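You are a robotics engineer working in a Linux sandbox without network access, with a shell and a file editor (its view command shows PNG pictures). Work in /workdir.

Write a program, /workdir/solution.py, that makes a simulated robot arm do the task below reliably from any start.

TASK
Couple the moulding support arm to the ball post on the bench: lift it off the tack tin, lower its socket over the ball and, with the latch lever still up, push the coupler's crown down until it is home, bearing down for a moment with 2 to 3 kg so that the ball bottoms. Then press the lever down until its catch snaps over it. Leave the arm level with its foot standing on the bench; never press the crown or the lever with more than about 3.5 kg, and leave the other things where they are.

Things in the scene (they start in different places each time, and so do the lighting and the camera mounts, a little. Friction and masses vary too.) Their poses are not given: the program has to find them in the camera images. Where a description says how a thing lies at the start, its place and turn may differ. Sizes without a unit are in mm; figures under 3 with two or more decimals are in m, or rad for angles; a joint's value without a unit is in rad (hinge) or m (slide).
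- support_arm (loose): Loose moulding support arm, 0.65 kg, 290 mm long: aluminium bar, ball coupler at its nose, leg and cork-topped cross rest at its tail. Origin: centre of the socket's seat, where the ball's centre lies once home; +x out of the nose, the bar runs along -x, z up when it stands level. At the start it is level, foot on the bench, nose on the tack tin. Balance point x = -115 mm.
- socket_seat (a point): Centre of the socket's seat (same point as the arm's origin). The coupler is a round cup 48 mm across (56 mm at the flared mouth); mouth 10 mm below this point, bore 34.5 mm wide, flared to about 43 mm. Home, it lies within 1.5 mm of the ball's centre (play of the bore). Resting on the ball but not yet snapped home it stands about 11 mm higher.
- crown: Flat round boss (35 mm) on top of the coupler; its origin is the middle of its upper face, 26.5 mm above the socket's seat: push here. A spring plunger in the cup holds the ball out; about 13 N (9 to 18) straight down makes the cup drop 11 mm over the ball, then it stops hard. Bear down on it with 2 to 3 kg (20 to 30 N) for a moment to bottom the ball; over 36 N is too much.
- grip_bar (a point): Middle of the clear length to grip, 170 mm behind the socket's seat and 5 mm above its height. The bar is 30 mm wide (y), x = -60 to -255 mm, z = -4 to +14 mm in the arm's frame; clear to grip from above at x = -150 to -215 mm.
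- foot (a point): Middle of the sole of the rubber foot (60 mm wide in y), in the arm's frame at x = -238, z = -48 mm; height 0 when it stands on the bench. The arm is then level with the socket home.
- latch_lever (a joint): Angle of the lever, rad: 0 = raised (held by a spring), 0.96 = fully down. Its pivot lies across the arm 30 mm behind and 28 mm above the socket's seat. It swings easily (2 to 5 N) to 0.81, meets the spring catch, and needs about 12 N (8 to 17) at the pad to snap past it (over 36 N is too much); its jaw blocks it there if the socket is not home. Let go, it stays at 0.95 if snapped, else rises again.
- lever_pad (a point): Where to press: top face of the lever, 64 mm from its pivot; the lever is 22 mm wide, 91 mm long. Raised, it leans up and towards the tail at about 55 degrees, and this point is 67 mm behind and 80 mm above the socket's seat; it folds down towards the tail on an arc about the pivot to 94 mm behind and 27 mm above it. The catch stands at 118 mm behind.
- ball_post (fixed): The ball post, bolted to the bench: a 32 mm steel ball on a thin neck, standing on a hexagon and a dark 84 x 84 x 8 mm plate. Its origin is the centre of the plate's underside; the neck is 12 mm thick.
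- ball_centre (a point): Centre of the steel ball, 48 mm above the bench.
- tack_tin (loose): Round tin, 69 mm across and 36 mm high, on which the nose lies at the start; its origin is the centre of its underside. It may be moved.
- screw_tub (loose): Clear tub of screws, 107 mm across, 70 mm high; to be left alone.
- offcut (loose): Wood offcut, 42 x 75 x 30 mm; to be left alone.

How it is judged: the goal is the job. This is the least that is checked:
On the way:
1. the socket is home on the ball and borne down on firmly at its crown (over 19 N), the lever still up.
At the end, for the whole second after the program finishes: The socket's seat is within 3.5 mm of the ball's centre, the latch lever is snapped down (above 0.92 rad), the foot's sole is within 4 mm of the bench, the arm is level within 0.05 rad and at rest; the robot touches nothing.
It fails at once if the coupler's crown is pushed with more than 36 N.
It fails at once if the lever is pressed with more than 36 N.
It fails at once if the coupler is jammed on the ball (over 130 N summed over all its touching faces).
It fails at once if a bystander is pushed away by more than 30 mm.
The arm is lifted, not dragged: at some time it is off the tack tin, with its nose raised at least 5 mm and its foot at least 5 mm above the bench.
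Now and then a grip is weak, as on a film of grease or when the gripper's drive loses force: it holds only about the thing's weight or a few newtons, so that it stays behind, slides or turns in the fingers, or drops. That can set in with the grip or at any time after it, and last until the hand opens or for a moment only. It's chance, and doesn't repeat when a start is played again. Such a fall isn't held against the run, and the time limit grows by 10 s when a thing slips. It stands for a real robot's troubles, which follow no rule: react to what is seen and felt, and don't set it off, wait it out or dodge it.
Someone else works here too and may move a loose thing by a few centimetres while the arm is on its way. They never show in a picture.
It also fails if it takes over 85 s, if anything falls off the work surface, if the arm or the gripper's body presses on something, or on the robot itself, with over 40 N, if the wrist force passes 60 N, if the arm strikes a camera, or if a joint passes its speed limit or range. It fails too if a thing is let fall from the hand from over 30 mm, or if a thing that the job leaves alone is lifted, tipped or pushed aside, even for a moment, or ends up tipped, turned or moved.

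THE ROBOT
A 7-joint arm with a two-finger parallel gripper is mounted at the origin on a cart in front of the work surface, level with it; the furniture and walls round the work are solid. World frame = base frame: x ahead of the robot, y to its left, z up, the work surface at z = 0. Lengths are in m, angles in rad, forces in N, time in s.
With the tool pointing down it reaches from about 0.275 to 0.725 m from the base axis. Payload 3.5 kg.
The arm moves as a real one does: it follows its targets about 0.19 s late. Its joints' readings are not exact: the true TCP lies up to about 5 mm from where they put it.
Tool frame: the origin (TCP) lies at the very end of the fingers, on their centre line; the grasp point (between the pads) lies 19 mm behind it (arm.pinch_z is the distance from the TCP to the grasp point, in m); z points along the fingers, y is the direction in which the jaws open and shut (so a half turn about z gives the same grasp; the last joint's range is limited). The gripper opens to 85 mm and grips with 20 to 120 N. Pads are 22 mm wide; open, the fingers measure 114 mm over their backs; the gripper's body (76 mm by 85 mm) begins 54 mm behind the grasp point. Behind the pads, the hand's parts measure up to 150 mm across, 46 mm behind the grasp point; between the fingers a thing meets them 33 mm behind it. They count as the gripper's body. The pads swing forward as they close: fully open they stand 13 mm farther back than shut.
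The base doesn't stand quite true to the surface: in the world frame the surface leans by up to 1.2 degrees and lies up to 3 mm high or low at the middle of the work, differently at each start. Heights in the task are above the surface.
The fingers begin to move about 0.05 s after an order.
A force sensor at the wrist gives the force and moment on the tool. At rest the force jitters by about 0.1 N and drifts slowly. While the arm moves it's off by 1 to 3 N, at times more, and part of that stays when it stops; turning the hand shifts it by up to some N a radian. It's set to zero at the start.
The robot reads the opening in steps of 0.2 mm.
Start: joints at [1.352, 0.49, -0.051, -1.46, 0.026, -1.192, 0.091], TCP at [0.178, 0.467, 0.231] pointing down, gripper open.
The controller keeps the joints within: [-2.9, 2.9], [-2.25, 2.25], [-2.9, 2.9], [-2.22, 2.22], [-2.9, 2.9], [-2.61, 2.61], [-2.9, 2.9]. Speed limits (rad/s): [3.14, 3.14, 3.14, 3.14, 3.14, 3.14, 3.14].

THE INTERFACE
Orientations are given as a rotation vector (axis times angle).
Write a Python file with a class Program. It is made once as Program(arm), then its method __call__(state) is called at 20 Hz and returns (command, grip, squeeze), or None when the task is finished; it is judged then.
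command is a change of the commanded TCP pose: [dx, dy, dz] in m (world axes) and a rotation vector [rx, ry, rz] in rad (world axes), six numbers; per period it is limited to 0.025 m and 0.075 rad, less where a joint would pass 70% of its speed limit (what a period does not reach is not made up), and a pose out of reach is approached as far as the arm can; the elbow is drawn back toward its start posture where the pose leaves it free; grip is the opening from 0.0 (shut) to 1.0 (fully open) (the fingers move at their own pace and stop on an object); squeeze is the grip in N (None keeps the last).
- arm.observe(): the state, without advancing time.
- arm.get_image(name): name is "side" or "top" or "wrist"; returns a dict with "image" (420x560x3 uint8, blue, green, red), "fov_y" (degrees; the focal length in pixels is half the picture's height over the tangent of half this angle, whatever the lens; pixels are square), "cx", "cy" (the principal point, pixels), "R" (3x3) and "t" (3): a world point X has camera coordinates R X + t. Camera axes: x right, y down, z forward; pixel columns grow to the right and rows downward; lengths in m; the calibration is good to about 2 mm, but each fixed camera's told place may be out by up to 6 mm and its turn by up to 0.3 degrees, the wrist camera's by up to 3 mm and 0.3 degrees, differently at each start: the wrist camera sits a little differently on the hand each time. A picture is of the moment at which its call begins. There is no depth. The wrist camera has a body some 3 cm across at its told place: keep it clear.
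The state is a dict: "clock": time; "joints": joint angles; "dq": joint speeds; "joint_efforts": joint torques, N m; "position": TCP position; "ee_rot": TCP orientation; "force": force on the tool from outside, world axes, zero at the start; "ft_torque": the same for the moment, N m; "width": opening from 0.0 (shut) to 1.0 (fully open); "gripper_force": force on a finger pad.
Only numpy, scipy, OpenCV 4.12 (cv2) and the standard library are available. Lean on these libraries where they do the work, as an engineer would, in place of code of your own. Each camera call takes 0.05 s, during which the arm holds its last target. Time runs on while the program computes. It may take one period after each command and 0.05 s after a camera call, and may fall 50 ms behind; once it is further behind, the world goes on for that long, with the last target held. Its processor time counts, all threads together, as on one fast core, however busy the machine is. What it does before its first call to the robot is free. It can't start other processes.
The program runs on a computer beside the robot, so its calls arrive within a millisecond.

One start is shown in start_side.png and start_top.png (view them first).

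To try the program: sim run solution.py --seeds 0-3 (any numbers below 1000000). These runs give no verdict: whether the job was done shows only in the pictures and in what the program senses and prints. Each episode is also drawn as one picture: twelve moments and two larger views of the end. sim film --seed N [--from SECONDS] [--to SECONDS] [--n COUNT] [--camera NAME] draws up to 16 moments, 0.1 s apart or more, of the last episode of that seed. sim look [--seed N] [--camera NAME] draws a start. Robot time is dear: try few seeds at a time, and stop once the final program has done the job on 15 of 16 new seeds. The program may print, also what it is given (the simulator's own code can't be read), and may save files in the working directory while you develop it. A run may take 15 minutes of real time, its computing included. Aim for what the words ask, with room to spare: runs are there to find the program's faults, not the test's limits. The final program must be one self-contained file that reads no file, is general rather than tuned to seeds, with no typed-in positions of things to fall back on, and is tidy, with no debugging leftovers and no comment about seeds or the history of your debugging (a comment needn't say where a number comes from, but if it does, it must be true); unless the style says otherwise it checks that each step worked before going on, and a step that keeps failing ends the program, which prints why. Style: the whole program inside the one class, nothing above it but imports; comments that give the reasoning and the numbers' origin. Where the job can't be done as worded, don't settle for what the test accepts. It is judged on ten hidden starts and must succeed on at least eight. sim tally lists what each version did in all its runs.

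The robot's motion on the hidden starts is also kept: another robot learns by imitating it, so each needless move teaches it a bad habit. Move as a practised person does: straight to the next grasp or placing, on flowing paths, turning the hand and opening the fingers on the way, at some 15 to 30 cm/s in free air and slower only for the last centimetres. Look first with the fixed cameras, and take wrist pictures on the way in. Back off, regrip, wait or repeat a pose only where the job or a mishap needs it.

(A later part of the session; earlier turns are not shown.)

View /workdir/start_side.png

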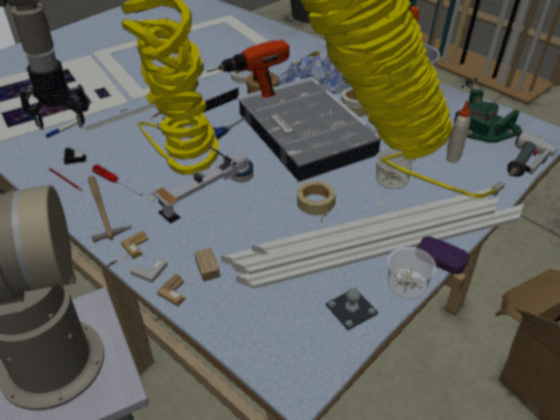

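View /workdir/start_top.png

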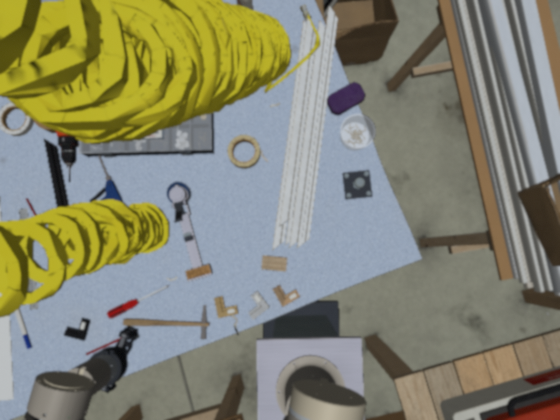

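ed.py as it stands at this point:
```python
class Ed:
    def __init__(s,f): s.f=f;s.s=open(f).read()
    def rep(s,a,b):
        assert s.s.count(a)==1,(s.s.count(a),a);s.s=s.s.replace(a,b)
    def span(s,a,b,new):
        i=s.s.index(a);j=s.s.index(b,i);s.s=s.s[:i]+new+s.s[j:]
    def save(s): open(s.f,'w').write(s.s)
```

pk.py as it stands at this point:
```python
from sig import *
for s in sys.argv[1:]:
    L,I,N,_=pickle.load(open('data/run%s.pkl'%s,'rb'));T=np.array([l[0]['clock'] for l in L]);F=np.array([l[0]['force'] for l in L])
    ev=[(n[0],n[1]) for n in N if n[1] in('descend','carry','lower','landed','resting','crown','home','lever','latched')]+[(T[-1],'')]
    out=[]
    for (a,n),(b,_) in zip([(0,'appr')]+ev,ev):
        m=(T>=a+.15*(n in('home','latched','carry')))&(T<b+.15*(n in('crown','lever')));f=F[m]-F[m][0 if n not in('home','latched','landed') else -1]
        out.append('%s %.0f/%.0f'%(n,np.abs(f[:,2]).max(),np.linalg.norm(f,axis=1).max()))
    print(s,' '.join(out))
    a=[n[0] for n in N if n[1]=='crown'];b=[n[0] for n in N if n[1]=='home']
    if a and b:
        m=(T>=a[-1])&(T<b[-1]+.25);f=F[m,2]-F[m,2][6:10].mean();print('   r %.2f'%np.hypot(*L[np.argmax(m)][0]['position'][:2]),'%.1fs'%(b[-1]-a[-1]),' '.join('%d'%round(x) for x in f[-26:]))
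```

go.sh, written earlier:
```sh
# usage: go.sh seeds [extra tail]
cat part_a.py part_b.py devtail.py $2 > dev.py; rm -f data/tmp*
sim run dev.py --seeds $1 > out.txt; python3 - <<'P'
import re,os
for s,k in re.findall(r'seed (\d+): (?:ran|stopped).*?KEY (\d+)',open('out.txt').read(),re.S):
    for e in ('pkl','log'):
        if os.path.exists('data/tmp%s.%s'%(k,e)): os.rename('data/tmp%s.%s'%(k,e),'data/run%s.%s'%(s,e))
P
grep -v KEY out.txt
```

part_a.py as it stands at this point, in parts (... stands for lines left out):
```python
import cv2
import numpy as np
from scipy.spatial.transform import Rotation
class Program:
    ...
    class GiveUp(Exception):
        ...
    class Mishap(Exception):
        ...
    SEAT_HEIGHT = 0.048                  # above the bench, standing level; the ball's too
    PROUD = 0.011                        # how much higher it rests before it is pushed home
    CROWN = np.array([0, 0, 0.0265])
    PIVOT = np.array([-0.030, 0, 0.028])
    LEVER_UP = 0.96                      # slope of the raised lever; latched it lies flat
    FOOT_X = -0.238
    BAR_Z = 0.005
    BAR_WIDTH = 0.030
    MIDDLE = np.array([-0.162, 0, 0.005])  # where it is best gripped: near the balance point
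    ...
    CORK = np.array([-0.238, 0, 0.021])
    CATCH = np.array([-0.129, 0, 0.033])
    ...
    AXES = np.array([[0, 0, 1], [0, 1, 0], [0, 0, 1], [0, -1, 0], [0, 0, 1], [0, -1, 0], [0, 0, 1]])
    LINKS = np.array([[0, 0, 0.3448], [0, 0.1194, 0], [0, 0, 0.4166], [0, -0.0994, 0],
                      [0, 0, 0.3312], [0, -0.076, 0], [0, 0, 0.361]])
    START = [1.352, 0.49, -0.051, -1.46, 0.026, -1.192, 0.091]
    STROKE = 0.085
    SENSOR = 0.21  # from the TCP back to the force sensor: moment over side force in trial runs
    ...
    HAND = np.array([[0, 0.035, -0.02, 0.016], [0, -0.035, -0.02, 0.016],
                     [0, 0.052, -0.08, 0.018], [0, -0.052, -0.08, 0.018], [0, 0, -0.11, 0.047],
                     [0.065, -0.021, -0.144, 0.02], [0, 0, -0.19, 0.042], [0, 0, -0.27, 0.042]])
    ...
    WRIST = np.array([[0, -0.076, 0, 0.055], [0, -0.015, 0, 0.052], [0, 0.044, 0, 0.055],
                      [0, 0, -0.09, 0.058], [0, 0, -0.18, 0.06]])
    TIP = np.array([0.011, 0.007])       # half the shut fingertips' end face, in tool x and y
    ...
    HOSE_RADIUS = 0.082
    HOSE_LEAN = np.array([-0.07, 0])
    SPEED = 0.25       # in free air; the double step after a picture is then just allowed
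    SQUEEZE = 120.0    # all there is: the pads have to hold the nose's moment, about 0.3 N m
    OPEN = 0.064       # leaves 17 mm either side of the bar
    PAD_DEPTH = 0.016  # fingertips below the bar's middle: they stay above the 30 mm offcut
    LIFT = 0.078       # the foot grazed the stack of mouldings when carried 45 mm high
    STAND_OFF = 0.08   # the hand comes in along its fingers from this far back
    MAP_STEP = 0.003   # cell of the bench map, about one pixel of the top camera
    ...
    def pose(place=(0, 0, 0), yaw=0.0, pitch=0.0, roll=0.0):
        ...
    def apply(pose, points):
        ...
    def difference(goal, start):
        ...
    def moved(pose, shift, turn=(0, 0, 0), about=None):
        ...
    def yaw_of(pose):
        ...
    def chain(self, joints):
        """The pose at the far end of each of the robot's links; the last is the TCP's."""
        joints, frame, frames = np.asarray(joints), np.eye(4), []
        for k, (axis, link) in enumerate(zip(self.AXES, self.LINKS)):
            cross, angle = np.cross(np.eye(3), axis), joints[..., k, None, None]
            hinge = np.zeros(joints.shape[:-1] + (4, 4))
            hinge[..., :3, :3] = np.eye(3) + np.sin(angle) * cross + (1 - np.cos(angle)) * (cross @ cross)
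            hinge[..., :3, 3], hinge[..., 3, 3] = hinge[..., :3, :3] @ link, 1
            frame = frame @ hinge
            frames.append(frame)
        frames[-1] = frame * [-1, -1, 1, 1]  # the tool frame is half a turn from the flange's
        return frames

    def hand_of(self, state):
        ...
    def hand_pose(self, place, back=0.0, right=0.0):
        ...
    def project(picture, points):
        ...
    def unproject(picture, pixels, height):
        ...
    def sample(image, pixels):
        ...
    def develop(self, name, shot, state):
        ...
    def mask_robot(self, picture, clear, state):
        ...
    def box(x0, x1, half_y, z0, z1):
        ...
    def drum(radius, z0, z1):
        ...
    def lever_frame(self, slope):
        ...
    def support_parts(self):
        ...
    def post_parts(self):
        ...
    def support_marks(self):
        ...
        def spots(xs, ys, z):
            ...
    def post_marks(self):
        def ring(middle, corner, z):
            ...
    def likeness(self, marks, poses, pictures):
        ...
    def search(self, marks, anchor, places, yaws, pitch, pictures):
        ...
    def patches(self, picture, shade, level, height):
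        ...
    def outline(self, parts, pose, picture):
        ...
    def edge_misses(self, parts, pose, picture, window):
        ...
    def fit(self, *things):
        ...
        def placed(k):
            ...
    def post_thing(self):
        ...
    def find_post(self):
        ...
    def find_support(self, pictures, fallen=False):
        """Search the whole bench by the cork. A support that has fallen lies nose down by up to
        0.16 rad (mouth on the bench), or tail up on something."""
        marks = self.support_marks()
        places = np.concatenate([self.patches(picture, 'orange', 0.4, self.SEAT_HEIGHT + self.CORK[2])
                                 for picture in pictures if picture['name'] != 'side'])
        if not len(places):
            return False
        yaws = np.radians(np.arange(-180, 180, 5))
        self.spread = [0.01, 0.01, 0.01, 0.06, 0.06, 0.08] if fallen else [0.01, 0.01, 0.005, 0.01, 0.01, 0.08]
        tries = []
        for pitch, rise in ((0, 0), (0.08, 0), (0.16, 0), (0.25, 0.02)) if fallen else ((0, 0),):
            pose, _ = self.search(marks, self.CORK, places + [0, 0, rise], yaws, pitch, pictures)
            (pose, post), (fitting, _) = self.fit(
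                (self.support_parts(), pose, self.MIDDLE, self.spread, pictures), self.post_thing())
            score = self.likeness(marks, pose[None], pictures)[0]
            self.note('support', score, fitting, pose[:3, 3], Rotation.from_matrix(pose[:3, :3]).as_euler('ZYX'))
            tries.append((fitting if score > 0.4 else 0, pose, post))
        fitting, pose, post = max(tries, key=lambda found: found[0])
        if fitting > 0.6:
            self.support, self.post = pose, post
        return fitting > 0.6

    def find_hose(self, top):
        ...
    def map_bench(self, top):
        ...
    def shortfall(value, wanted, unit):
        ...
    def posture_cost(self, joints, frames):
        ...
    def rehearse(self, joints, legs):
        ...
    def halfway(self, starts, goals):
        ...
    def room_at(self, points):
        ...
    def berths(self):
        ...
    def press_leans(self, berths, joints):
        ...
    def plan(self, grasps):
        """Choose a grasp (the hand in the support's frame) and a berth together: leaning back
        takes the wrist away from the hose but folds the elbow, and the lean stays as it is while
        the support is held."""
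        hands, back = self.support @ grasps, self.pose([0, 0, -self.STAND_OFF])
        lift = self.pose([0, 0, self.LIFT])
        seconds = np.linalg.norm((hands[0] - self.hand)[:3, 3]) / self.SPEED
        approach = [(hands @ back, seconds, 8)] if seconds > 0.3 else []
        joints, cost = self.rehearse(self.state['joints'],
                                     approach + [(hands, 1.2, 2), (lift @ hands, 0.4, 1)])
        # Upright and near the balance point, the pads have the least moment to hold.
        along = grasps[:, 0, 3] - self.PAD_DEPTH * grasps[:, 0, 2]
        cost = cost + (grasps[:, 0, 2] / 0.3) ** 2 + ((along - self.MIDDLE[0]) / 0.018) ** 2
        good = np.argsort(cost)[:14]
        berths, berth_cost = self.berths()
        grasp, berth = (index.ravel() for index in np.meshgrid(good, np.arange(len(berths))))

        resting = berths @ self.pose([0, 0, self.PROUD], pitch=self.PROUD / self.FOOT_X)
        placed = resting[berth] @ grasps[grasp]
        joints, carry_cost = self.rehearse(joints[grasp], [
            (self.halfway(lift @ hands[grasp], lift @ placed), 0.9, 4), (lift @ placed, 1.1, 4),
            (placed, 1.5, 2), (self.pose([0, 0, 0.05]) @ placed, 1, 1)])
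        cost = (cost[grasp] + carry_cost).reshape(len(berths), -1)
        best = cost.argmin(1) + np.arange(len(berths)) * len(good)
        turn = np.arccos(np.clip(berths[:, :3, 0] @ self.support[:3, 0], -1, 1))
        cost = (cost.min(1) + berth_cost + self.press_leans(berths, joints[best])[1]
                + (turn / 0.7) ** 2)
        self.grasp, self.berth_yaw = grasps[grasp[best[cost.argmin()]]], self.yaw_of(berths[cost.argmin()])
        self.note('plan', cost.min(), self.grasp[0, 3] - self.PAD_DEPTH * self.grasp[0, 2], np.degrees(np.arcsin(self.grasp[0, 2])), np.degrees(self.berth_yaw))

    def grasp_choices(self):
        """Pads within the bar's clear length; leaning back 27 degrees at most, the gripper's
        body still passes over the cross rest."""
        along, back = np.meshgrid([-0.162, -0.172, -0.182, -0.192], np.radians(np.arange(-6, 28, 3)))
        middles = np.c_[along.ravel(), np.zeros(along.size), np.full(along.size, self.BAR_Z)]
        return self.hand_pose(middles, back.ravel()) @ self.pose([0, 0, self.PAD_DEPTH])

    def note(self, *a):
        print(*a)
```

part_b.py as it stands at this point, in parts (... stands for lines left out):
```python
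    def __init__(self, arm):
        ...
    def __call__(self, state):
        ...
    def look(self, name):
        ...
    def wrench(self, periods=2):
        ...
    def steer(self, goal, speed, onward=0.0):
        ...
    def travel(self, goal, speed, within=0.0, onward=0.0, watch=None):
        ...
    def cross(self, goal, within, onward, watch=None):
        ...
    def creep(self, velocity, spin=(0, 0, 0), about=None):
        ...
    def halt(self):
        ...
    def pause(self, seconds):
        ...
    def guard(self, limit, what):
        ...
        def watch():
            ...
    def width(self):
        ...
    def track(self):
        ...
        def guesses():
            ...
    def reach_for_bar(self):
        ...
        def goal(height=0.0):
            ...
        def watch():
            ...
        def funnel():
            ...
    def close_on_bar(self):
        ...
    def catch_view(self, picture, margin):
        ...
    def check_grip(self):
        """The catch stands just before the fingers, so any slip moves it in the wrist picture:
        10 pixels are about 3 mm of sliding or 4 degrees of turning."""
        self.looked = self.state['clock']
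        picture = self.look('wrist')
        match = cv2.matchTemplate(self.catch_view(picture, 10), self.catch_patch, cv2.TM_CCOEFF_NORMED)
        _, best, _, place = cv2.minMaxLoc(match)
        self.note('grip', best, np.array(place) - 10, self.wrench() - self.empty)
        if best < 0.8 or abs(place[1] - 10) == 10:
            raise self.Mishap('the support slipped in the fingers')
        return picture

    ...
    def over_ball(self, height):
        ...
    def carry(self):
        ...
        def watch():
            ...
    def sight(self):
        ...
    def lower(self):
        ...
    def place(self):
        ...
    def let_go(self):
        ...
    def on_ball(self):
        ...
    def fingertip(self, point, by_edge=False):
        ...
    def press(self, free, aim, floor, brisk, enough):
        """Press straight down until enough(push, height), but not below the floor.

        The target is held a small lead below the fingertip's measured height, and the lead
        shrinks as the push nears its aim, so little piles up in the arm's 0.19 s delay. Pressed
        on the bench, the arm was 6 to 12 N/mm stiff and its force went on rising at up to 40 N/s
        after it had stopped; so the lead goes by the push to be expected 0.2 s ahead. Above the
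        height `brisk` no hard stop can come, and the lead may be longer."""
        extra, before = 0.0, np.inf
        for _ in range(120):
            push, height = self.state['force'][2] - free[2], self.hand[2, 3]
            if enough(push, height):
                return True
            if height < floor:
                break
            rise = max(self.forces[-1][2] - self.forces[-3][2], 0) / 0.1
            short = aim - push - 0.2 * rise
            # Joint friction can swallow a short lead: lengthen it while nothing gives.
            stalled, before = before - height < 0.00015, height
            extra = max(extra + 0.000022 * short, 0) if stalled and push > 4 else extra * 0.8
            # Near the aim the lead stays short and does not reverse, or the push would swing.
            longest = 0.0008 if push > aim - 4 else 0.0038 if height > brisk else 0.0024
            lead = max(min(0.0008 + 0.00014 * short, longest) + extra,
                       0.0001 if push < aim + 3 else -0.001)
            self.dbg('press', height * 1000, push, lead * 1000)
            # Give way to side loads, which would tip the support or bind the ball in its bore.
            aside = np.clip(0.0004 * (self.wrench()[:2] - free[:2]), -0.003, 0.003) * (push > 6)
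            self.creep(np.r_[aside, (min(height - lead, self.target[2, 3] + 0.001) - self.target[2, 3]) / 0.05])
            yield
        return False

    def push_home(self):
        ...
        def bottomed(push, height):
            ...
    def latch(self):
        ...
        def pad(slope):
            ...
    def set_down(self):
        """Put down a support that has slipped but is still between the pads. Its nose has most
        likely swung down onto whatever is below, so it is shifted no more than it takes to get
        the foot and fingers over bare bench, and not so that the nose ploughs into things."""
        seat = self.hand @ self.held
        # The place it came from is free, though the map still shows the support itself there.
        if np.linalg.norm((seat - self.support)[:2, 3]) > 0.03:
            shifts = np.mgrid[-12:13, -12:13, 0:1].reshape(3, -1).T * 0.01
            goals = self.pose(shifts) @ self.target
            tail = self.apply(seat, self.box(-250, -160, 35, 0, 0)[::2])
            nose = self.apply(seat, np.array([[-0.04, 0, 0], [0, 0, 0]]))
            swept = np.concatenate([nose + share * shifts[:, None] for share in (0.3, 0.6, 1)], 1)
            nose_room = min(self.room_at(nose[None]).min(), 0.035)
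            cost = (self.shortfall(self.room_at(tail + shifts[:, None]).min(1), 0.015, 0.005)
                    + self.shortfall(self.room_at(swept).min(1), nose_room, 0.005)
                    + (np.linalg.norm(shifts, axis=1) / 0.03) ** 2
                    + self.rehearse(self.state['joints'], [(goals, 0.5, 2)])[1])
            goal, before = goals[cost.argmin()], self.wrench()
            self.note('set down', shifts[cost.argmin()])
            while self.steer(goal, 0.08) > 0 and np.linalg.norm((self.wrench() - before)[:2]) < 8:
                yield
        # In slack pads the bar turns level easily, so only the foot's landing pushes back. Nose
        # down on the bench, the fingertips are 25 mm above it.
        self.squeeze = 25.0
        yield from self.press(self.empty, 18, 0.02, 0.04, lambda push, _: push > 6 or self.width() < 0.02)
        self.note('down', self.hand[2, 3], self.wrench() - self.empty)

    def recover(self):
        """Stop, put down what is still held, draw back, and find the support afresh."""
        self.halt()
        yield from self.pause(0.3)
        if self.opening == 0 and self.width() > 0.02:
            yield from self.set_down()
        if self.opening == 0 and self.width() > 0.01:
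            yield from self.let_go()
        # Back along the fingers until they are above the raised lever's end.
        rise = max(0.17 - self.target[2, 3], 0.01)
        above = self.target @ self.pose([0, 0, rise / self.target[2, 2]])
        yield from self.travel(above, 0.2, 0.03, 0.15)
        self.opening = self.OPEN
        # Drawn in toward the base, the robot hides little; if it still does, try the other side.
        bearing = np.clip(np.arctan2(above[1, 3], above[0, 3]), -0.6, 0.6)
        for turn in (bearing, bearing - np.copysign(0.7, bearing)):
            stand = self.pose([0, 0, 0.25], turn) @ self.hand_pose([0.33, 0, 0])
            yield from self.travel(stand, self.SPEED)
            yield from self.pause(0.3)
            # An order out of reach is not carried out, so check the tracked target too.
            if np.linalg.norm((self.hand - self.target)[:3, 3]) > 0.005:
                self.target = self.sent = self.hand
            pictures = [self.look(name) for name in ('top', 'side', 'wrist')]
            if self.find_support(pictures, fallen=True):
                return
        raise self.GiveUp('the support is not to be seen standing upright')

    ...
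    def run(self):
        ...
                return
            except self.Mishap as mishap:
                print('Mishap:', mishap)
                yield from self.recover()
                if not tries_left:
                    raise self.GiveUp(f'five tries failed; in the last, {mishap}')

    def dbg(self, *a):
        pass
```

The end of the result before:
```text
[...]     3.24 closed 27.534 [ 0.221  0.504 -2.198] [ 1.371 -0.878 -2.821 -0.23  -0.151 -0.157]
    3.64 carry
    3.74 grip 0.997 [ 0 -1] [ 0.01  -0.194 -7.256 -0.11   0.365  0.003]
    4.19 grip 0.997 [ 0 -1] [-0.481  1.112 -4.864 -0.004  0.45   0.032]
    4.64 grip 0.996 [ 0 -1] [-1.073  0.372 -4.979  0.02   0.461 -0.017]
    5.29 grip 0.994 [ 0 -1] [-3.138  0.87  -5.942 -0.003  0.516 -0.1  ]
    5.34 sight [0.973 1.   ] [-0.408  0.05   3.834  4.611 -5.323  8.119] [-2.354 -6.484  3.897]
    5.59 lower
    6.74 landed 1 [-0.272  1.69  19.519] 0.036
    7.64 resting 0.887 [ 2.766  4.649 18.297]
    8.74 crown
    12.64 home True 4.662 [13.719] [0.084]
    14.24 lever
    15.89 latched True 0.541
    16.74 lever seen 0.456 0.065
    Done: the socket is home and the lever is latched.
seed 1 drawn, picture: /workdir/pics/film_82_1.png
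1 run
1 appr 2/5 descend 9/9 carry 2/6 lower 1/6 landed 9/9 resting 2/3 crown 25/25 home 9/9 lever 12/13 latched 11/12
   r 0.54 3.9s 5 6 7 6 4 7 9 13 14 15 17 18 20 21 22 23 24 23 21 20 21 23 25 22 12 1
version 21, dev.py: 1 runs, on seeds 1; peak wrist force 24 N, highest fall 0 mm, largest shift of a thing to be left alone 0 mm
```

```bash
cd /workdir && cat > e11.py <<'E'
from ed import Ed
e=Ed('part_a.py')
e.rep('''            hinge[..., :3, :3] = np.eye(3) + np.sin(angle) * cross + (1 - np.cos(angle)) * (cross @ cross)
            hinge[..., :3, 3], hinge[..., 3, 3] = hinge[..., :3, :3] @ link, 1
''','''            turn = np.eye(3) + np.sin(angle) * cross + (1 - np.cos(angle)) * (cross @ cross)
            hinge[..., :3, :3], hinge[..., :3, 3], hinge[..., 3, 3] = turn, turn @ link, 1
''')
e.rep('''        places = np.concatenate([self.patches(picture, 'orange', 0.4, self.SEAT_HEIGHT + self.CORK[2])
''','''        height = self.SEAT_HEIGHT + self.CORK[2]
        places = np.concatenate([self.patches(picture, 'orange', 0.4, height)
''')
e.rep('''        self.spread = [0.01, 0.01, 0.01, 0.06, 0.06, 0.08] if fallen else [0.01, 0.01, 0.005, 0.01, 0.01, 0.08]
''','''        lift, tilt = (0.01, 0.06) if fallen else (0.005, 0.01)
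        self.spread = [0.01, 0.01, lift, tilt, tilt, 0.08]
''')
e.rep('''        self.grasp, self.berth_yaw = grasps[grasp[best[cost.argmin()]]], self.yaw_of(berths[cost.argmin()])
''','''        self.grasp = grasps[grasp[best[cost.argmin()]]]
        self.berth_yaw = self.yaw_of(berths[cost.argmin()])
''')
e.save()
e=Ed('part_b.py')
e.rep('''            self.creep(np.r_[aside, (min(height - lead, self.target[2, 3] + 0.001) - self.target[2, 3]) / 0.05])
''','''            self.creep(np.r_[aside, min(height - lead - self.target[2, 3], 0.001) / 0.05])
''')
e.rep('''        match = cv2.matchTemplate(self.catch_view(picture, 10), self.catch_patch, cv2.TM_CCOEFF_NORMED)
''','''        view = self.catch_view(picture, 10)
        match = cv2.matchTemplate(view, self.catch_patch, cv2.TM_CCOEFF_NORMED)
''')
e.rep('''        yield from self.press(self.empty, 18, 0.02, 0.04, lambda push, _: push > 6 or self.width() < 0.02)
''','''        yield from self.press(self.empty, 18, 0.02, 0.04,
                              lambda push, _: push > 6 or self.width() < 0.02)
''')
e.save()
E
python3 e11.py
cat > build.py <<'E'
import re
s=open('part_a.py').read()+open('part_b.py').read()
s=s.replace("\n    def note(self, *a):\n        print(*a)\n","").replace("\n    def dbg(self, *a):\n        pass\n","")
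s=''.join(l for l in s.splitlines(True) if not re.match(r'\s*self\.(note|dbg)\(',l))
open('solution.py','w').write(s)
E
python3 build.py; python3 -m pyflakes solution.py; awk 'length>102{print FILENAME": "FNR": "length}' solution.py; grep -n "note\|dbg\|seed" solution.py; for c in $(grep -oP '^    [A-Z_]+(?= =)' solution.py); do [ $(grep -c "self\.$c\b" solution.py) = 0 ] && echo unused $c; done; for m in $(grep -oP '^    def \K\w+' solution.py); do [ $(grep -c "self\.$m\b" solution.py) = 0 ] && echo unused $m; done; wc -l solution.py; sed -n '/-- taking hold/,/-- onto the ball/p' solution.py
```

```text
unused __init__
unused __call__
1085 solution.py
    # ------------------------------------------------------------------ taking hold

    def track(self):
        """On the way in, check the support's place in a wrist picture every 0.3 s: the fixed
        cameras may be 10 mm out, and someone may have moved it."""
        goal = self.support @ self.grasp
        to_go = np.linalg.norm((goal - self.hand)[:3, 3])
        if self.state['clock'] < self.looked + 0.3 or not 0.03 < to_go < 0.14:
            return
        self.looked = self.state['clock']
        picture, marks = self.look('wrist'), self.support_marks()

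        def guesses():
            """Where it is thought to be; then the likeliest places within 6 cm and 20 degrees.
            The turn is held firm, or the bar's shaded side can pass for the catch's edge."""
            yield self.support
            shifts = np.mgrid[-14:15, -14:15, 0:1].reshape(3, -1).T * 0.0045
            poses = self.pose(shifts + self.MIDDLE, np.radians(np.arange(-20, 21, 4))[:, None])
            poses = self.support @ poses @ self.pose(-self.MIDDLE)
            scores = np.array([self.likeness(marks, turned, [picture]) for turned in poses])
            for turn in np.argsort(-scores.max(1))[:3]:
                yield poses[turn, scores[turn].argmax()]

        self.in_sight = False
        for guess in guesses():
            (pose,), (fitting,) = self.fit(
                (self.support_parts(), guess, self.MIDDLE, self.spread[:5] + [0.015], [picture]))
            catch = self.likeness(marks[2:3], pose[None], [picture])[0]
            if fitting > 0.85 and catch > 0.25:
                shift = np.linalg.norm(self.apply(pose - self.support, self.MIDDLE[None])[0, :2])
                self.support, self.in_sight = pose, True
                if shift > 0.015:
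                    self.plan(self.grasp_choices())
                return

    def reach_for_bar(self):
        """Bring the open fingers down over the bar in one flowing move, steered by track()."""
        self.plan(self.grasp_choices())
        self.looked, self.in_sight = -1.0, False
        self.opening = self.OPEN
        bump = self.guard(22, 'the hand ran into something on its way to the bar')

        def goal(height=0.0):
            return self.support @ self.grasp @ self.pose([0, 0, -height])

        def watch():
            bump()
            self.track()

        def funnel():
            """Down along the fingers, but no lower than the hand's alignment allows."""
            aside = np.hypot(*(np.linalg.inv(goal()) @ self.target)[:2, 3])
            return goal(np.clip(6 * (aside - 0.004), 0, self.STAND_OFF))

        yield from self.cross(lambda: goal(self.STAND_OFF), 0.03, 0.1, watch)
        for _ in range(16):
            if self.in_sight:
                break
            watch()
            self.steer(goal(0.1), 0.1)
            yield
        else:
            raise self.Mishap('the support is not where it was seen')
        while np.linalg.norm(self.difference(goal(), self.target)) > 1e-4:
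            yield from self.travel(funnel, 0.13, watch=watch)
            if not self.in_sight:
                raise self.Mishap('the support was lost from sight under the hand')
        yield from self.pause(0.1)

    def close_on_bar(self):
        """The pads swing forward as they close and would press the support into the bench with
        all their friction. So they meet the bar gently, and tighten as the hand gives way."""
        self.empty = self.wrench()
        self.opening, self.squeeze = 0.0, 20.0
        yield
        # While the fingers travel, see whether the berth is still clear.
        self.map_bench(self.look('top'))
        self.plan(self.grasp[None])
        self.target = self.moved(self.target, [0, 0, 0.003])
        for _ in range(16):
            yield
            if self.width() < self.BAR_WIDTH + 0.001:
                self.squeeze = self.SQUEEZE
            if self.state['gripper_force'] > 0.7 * self.SQUEEZE or self.width() < 0.02:
                break
        # The pads centre the bar and square it; along and across them it is where it was seen.
        grasp = self.grasp.copy()
        grasp[[0, 2], 3] = (np.linalg.inv(self.support) @ self.hand)[[0, 2], 3]
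        self.held = np.linalg.inv(grasp)
        if abs(self.width() - self.BAR_WIDTH) > 0.005:
            raise self.Mishap('the fingers did not close on the bar')
        if self.state['gripper_force'] < 0.5 * self.SQUEEZE:
            raise self.Mishap('the grip is weak')
        picture = self.look('wrist')
        column, row = self.project(picture, self.apply(self.hand @ self.held, self.CATCH[None]))[0]
        self.catch_at = int(np.clip(row - 35, 20, 330)), int(np.clip(column - 30, 20, 480))
        self.catch_patch, self.looked = self.catch_view(picture, 0), self.state['clock']

    def catch_view(self, picture, margin):
        row, column = self.catch_at
        return picture['dark'][row - margin:row + 70 + margin, column - margin:column + 60 + margin]

    def check_grip(self):
        """The catch stands just before the fingers, so any slip moves it in the wrist picture:
        10 pixels are about 3 mm of sliding or 4 degrees of turning."""
        self.looked = self.state['clock']
        picture = self.look('wrist')
        view = self.catch_view(picture, 10)
        match = cv2.matchTemplate(view, self.catch_patch, cv2.TM_CCOEFF_NORMED)
        _, best, _, place = cv2.minMaxLoc(match)
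        if best < 0.8 or abs(place[1] - 10) == 10:
            raise self.Mishap('the support slipped in the fingers')
        return picture

    # ------------------------------------------------------------------ onto the ball
```

```bash
cd /workdir && cat > e12.py <<'E'
from ed import Ed
e=Ed('part_b.py')
e.rep('''            if fitting > 0.85 and catch > 0.25:
                shift = np.linalg.norm(self.apply(pose - self.support, self.MIDDLE[None])[0, :2])
''','''            shift = np.linalg.norm(self.apply(pose - self.support, self.MIDDLE[None])[0, :2])
            # It takes better evidence to change the place than to confirm it.
            if fitting > (0.7 if shift < 0.004 else 0.85) and catch > 0.25:
''')
e.span('''        def funnel():''','''        yield from self.pause(0.1)''','''        def funnel():
            """Down along the fingers, but never blind, nor lower than the alignment allows."""
            aside = np.hypot(*(np.linalg.inv(goal()) @ self.target)[:2, 3])
            return goal(np.clip(6 * (aside - 0.004) if self.in_sight else 1, 0, self.STAND_OFF))

        yield from self.cross(lambda: goal(self.STAND_OFF), 0.03, 0.1, watch)
        self.note('descend')
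        blind = 0
        while not self.in_sight or np.linalg.norm(self.difference(goal(), self.target)) > 1e-4:
            watch()
            blind += not self.in_sight
            if blind > 20:
                raise self.Mishap('the support is not where it was seen')
            self.steer(funnel(), 0.13)
            yield
''')
e.save()
E
python3 e12.py && python3 build.py && python3 -m pyflakes solution.py; sim run solution.py --seeds 100-103
```

```text
seed 100: ran (26.61 s, 0.61 s of it while the program computed)
  peaks (forces smoothed over 0.04 s; joint_speed as a share of its limit): {'wrist_N': 25.95, 'joint_speed': 0.28}
  printed:
    Mishap: the support slipped in the fingers
    Done: the socket is home and the lever is latched.
seed 101: ran (18.79 s, 0.14 s of it while the program computed)
  peaks (forces smoothed over 0.04 s; joint_speed as a share of its limit): {'wrist_N': 25.66, 'joint_speed': 0.29}
  printed:
    Done: the socket is home and the lever is latched.
seed 102: ran (20.26 s, 0.11 s of it while the program computed)
  peaks (forces smoothed over 0.04 s; joint_speed as a share of its limit): {'wrist_N': 24.72, 'joint_speed': 0.27}
  printed:
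    Done: the socket is home and the lever is latched.
seed 103: ran (18.06 s, 0.11 s of it while the program computed)
  peaks (forces smoothed over 0.04 s; joint_speed as a share of its limit): {'wrist_N': 24.95, 'joint_speed': 0.25}
  printed:
    Done: the socket is home and the lever is latched.
seed 100 drawn, picture: /workdir/pics/film_86_100.png
seed 101 drawn, picture: /workdir/pics/film_86_101.png
seed 102 drawn, picture: /workdir/pics/film_86_102.png
seed 103 drawn, picture: /workdir/pics/film_86_103.png
4 run
```

View /workdir/pics/film_86_100.png

View /workdir/pics/film_86_102.png

```bash
cd /workdir && sim tally | tail -2; sim film --seed 100 --from 2.6 --to 7.5 --n 16 --camera wrist
```

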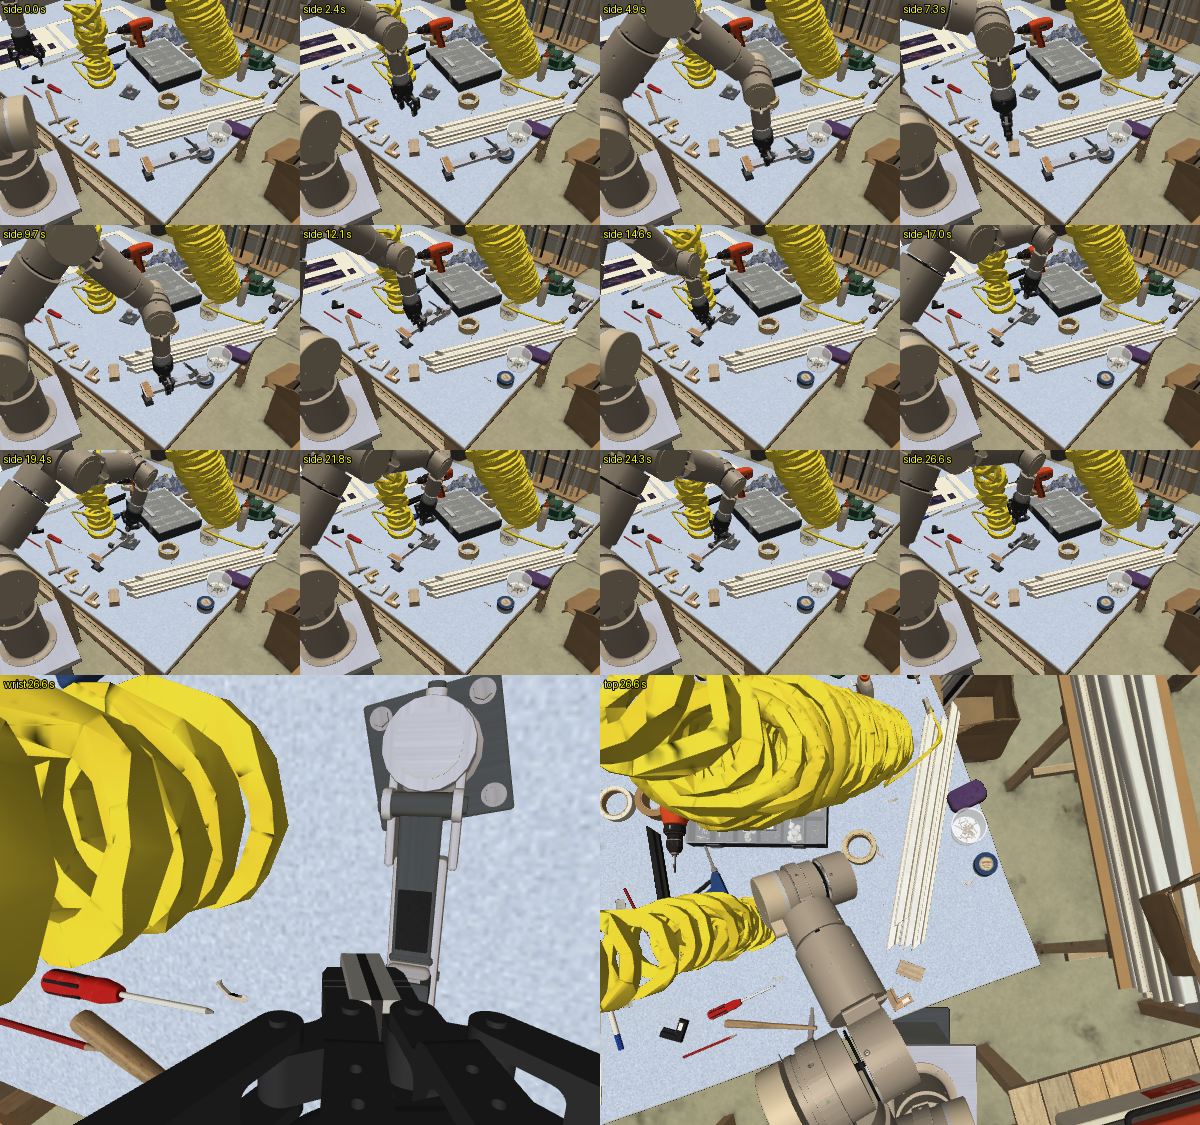

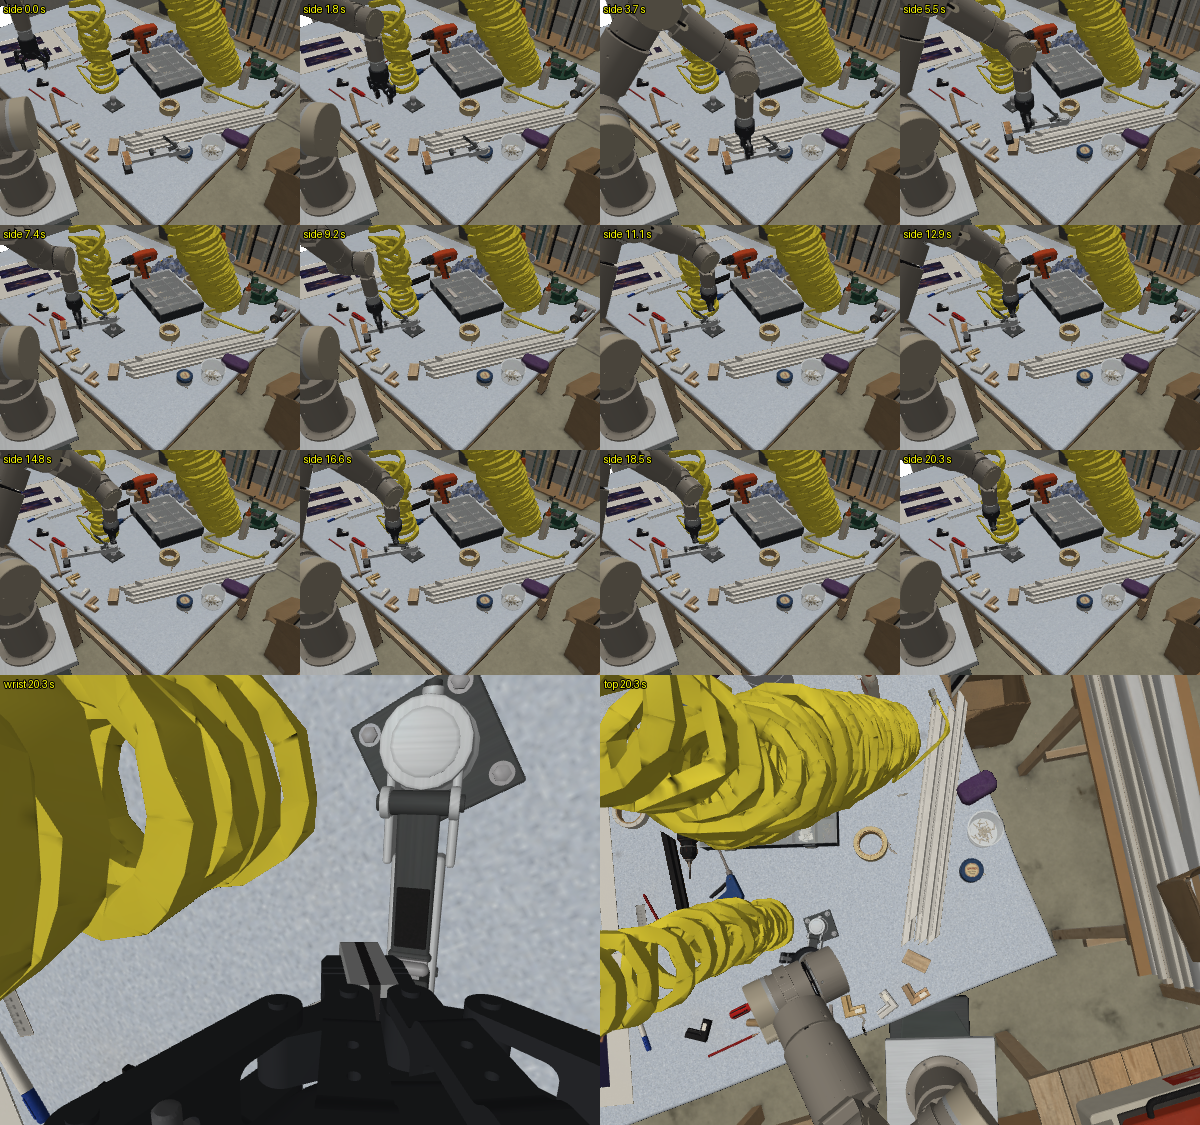

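```text
version 21, dev.py: 1 runs, on seeds 1; peak wrist force 24 N, highest fall 0 mm, largest shift of a thing to be left alone 0 mm
version 22, solution.py as it stands: 4 runs, on seeds 100-103; peak wrist force 26 N, highest fall 0 mm, largest shift of a thing to be left alone 0 mm
picture: /workdir/pics/part_3_100.png
```

```bash
cd /workdir && sim film --seed 100 --from 4.6 --to 6.1 --n 16 --camera wrist
```

```text
picture: /workdir/pics/part_4_100.png
```

View /workdir/pics/part_4_100.png

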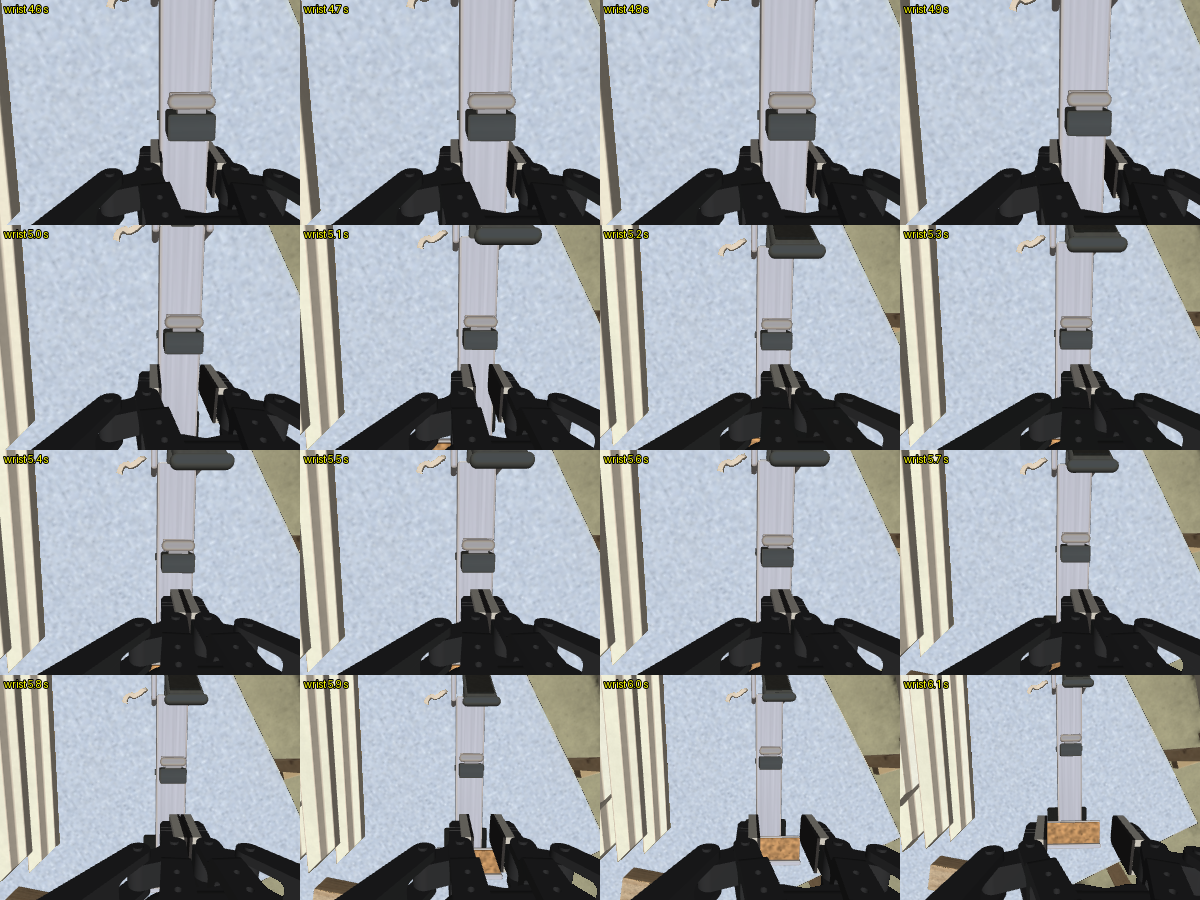

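```bash
cd /workdir && cat > e13.py <<'E'
from ed import Ed
e=Ed('part_b.py')
e.rep('''        """Stop, put down what is still held, draw back, and find the support afresh."""
''','''        """Stop, put down what is still held, and find the support afresh."""
''')
e.rep('''        # Back along the fingers until they are above the raised lever's end.
''','''        # If it has simply stayed behind, a wrist picture shows that, and the hand can stay near.
        was = self.support
        if not self.on_ball() and np.hypot(*(was @ self.grasp - self.hand)[:2, 3]) < 0.04:
            self.opening, self.looked, self.in_sight = self.OPEN, -1.0, False
            yield from self.pause(0.4)
            self.track()
            if self.in_sight and np.linalg.norm((self.support - was)[:3, 3]) < 0.008:
                return
        # Back along the fingers until they are above the raised lever's end.
''')
e.save()
E
python3 e13.py; (cat tail_slip.tmpl; echo "CFG=('closed',0,0.6,30.2)") > tail_slip.py; bash go.sh 5 tail_slip.py; python3 pk.py 5;  sim tally | tail -2 | head -1
```

```text
seed 5: ran (24.74 s, 0.19 s of it while the program computed)
  peaks (forces smoothed over 0.04 s; joint_speed as a share of its limit): {'wrist_N': 25.33, 'joint_speed': 0.36}
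  printed:
    0.10 post 0.440 1.000
    0.19 support 1.370 0.964 [0.595 0.303 0.046] [-0.261  0.003  0.006]
    0.24 plan 12.992 -0.192 12.000 -36.991
    1.89 track 0.135 0.183 1.000 [ 6.733 -0.664  3.388] -0.243
    1.89 track 0.135 0.183 1.000 [ 6.754 -0.563  3.391] -0.243
    1.89 track 0.135 0.183 0.986 [ 6.711 -0.485  3.459] -0.240
    1.89 track 0.135 0.183 1.000 [ 6.663 -0.709  3.496] -0.248
    2.04 descend
    2.19 track 0.099 0.550 0.979 [ 5.79  -1.168  3.8  ] -0.246
    2.49 track 0.068 0.550 0.956 [-0.481 -0.404 -0.091] -0.245
    2.79 track 0.031 0.550 0.938 [-0.305 -0.134 -0.226] -0.244
    3.04 plan 13.607 -0.192 12.000 -36.991
    3.29 closed 27.716 [-0.259 -0.123 -2.196] [-2.113 -0.513 -1.304 -0.09   0.287  0.048]
    3.64 carry
    3.74 grip 0.785 [-10  10] [-0.463  0.563 -0.769 -0.098  0.049 -0.013]
    Mishap: the support slipped in the fingers
    5.04 track 0.096 0.550 0.921 [-0.841 -2.357 -0.362] -0.239
    5.09 plan 10.273 -0.172 6.000 -15.991
    5.14 track 0.098 0.550 0.911 [-0.071  0.019 -0.237] -0.238
    5.19 descend
    5.34 track 0.098 0.550 0.921 [-0.016 -0.044  0.113] -0.239
    5.64 track 0.070 0.550 0.924 [-0.253 -0.089 -0.138] -0.238
    5.94 track 0.031 0.550 0.934 [-0.121 -0.044  0.967] -0.234
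    6.19 plan 8.869 -0.172 6.000 -15.991
    6.44 closed 27.716 [-0.534 -0.625 -2.174] [-2.942  0.429  6.802  0.318 -0.107  0.053]
    6.79 carry
    6.89 grip 0.936 [-8  2] [-0.562 -0.857 -1.262 -0.192  0.026 -0.027]
    Mishap: the support fell from the fingers
    7.69 track 0.066 0.550 1.000 [-3.562 -1.79  -0.616] -0.244
    7.69 plan 7.522 -0.172 6.000 -15.991
    7.74 track 0.067 0.550 1.000 [-0.056 -0.064 -0.072] -0.245
    7.79 descend
    7.99 track 0.070 0.550 0.945 [ 0.112 -0.043 -0.284] -0.244
    8.29 track 0.056 0.550 0.914 [0.094 0.074 0.195] -0.243
    8.74 plan 6.885 -0.172 6.000 -15.991
    8.99 closed 27.716 [-0.05  -0.654 -2.254] [ 0.097  0.831  5.486  0.403 -0.231  0.006]
    9.34 carry
    9.49 grip 0.998 [ 0 -1] [-0.338 -0.02  -6.253  0.19   0.441  0.018]
    9.99 grip 0.998 [ 0 -1] [-1.143  0.541 -5.202  0.224  0.471  0.032]
    10.49 grip 0.998 [ 0 -1] [-1.105 -0.135 -5.552  0.188  0.484  0.015]
    10.99 grip 0.998 [ 0 -1] [-0.715 -0.911 -5.928  0.173  0.496  0.008]
    11.49 grip 0.997 [ 0 -1] [-0.506 -2.479 -5.095 -0.031  0.465 -0.074]
    11.54 sight [0.957 1.   ] [ -1.167   0.414   3.441   6.915 -14.26    5.283] [ 3.161 -0.992  2.037]
    11.84 lower
    13.49 landed 1 [ 0.832 -0.178 12.064] 0.036
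    14.44 resting 0.929 [ 1.792 -1.778 10.53 ]
    15.54 crown
    19.04 home True 2.621 [9.581] [1.673]
    20.64 lever
    22.59 latched True -0.401
    23.44 lever seen 0.550 0.002
    Done: the socket is home and the lever is latched.
seed 5 drawn, picture: /workdir/pics/film_87_5.png
1 run
5 appr 2/3 descend 5/5 carry 2/3 descend 6/6 carry 2/2 descend 8/8 carry 2/4 lower 9/9 landed 16/16 resting 2/3 crown 26/26 home 9/9 lever 11/12 latched 11/11
   r 0.62 3.5s 8 7 4 7 9 12 13 13 14 15 17 18 19 20 21 22 23 24 25 25 24 22 21 20 11 0
version 22, solution.py as it stands: 4 runs, on seeds 100-103; peak wrist force 26 N, highest fall 0 mm, largest shift of a thing to be left alone 0 mm
```

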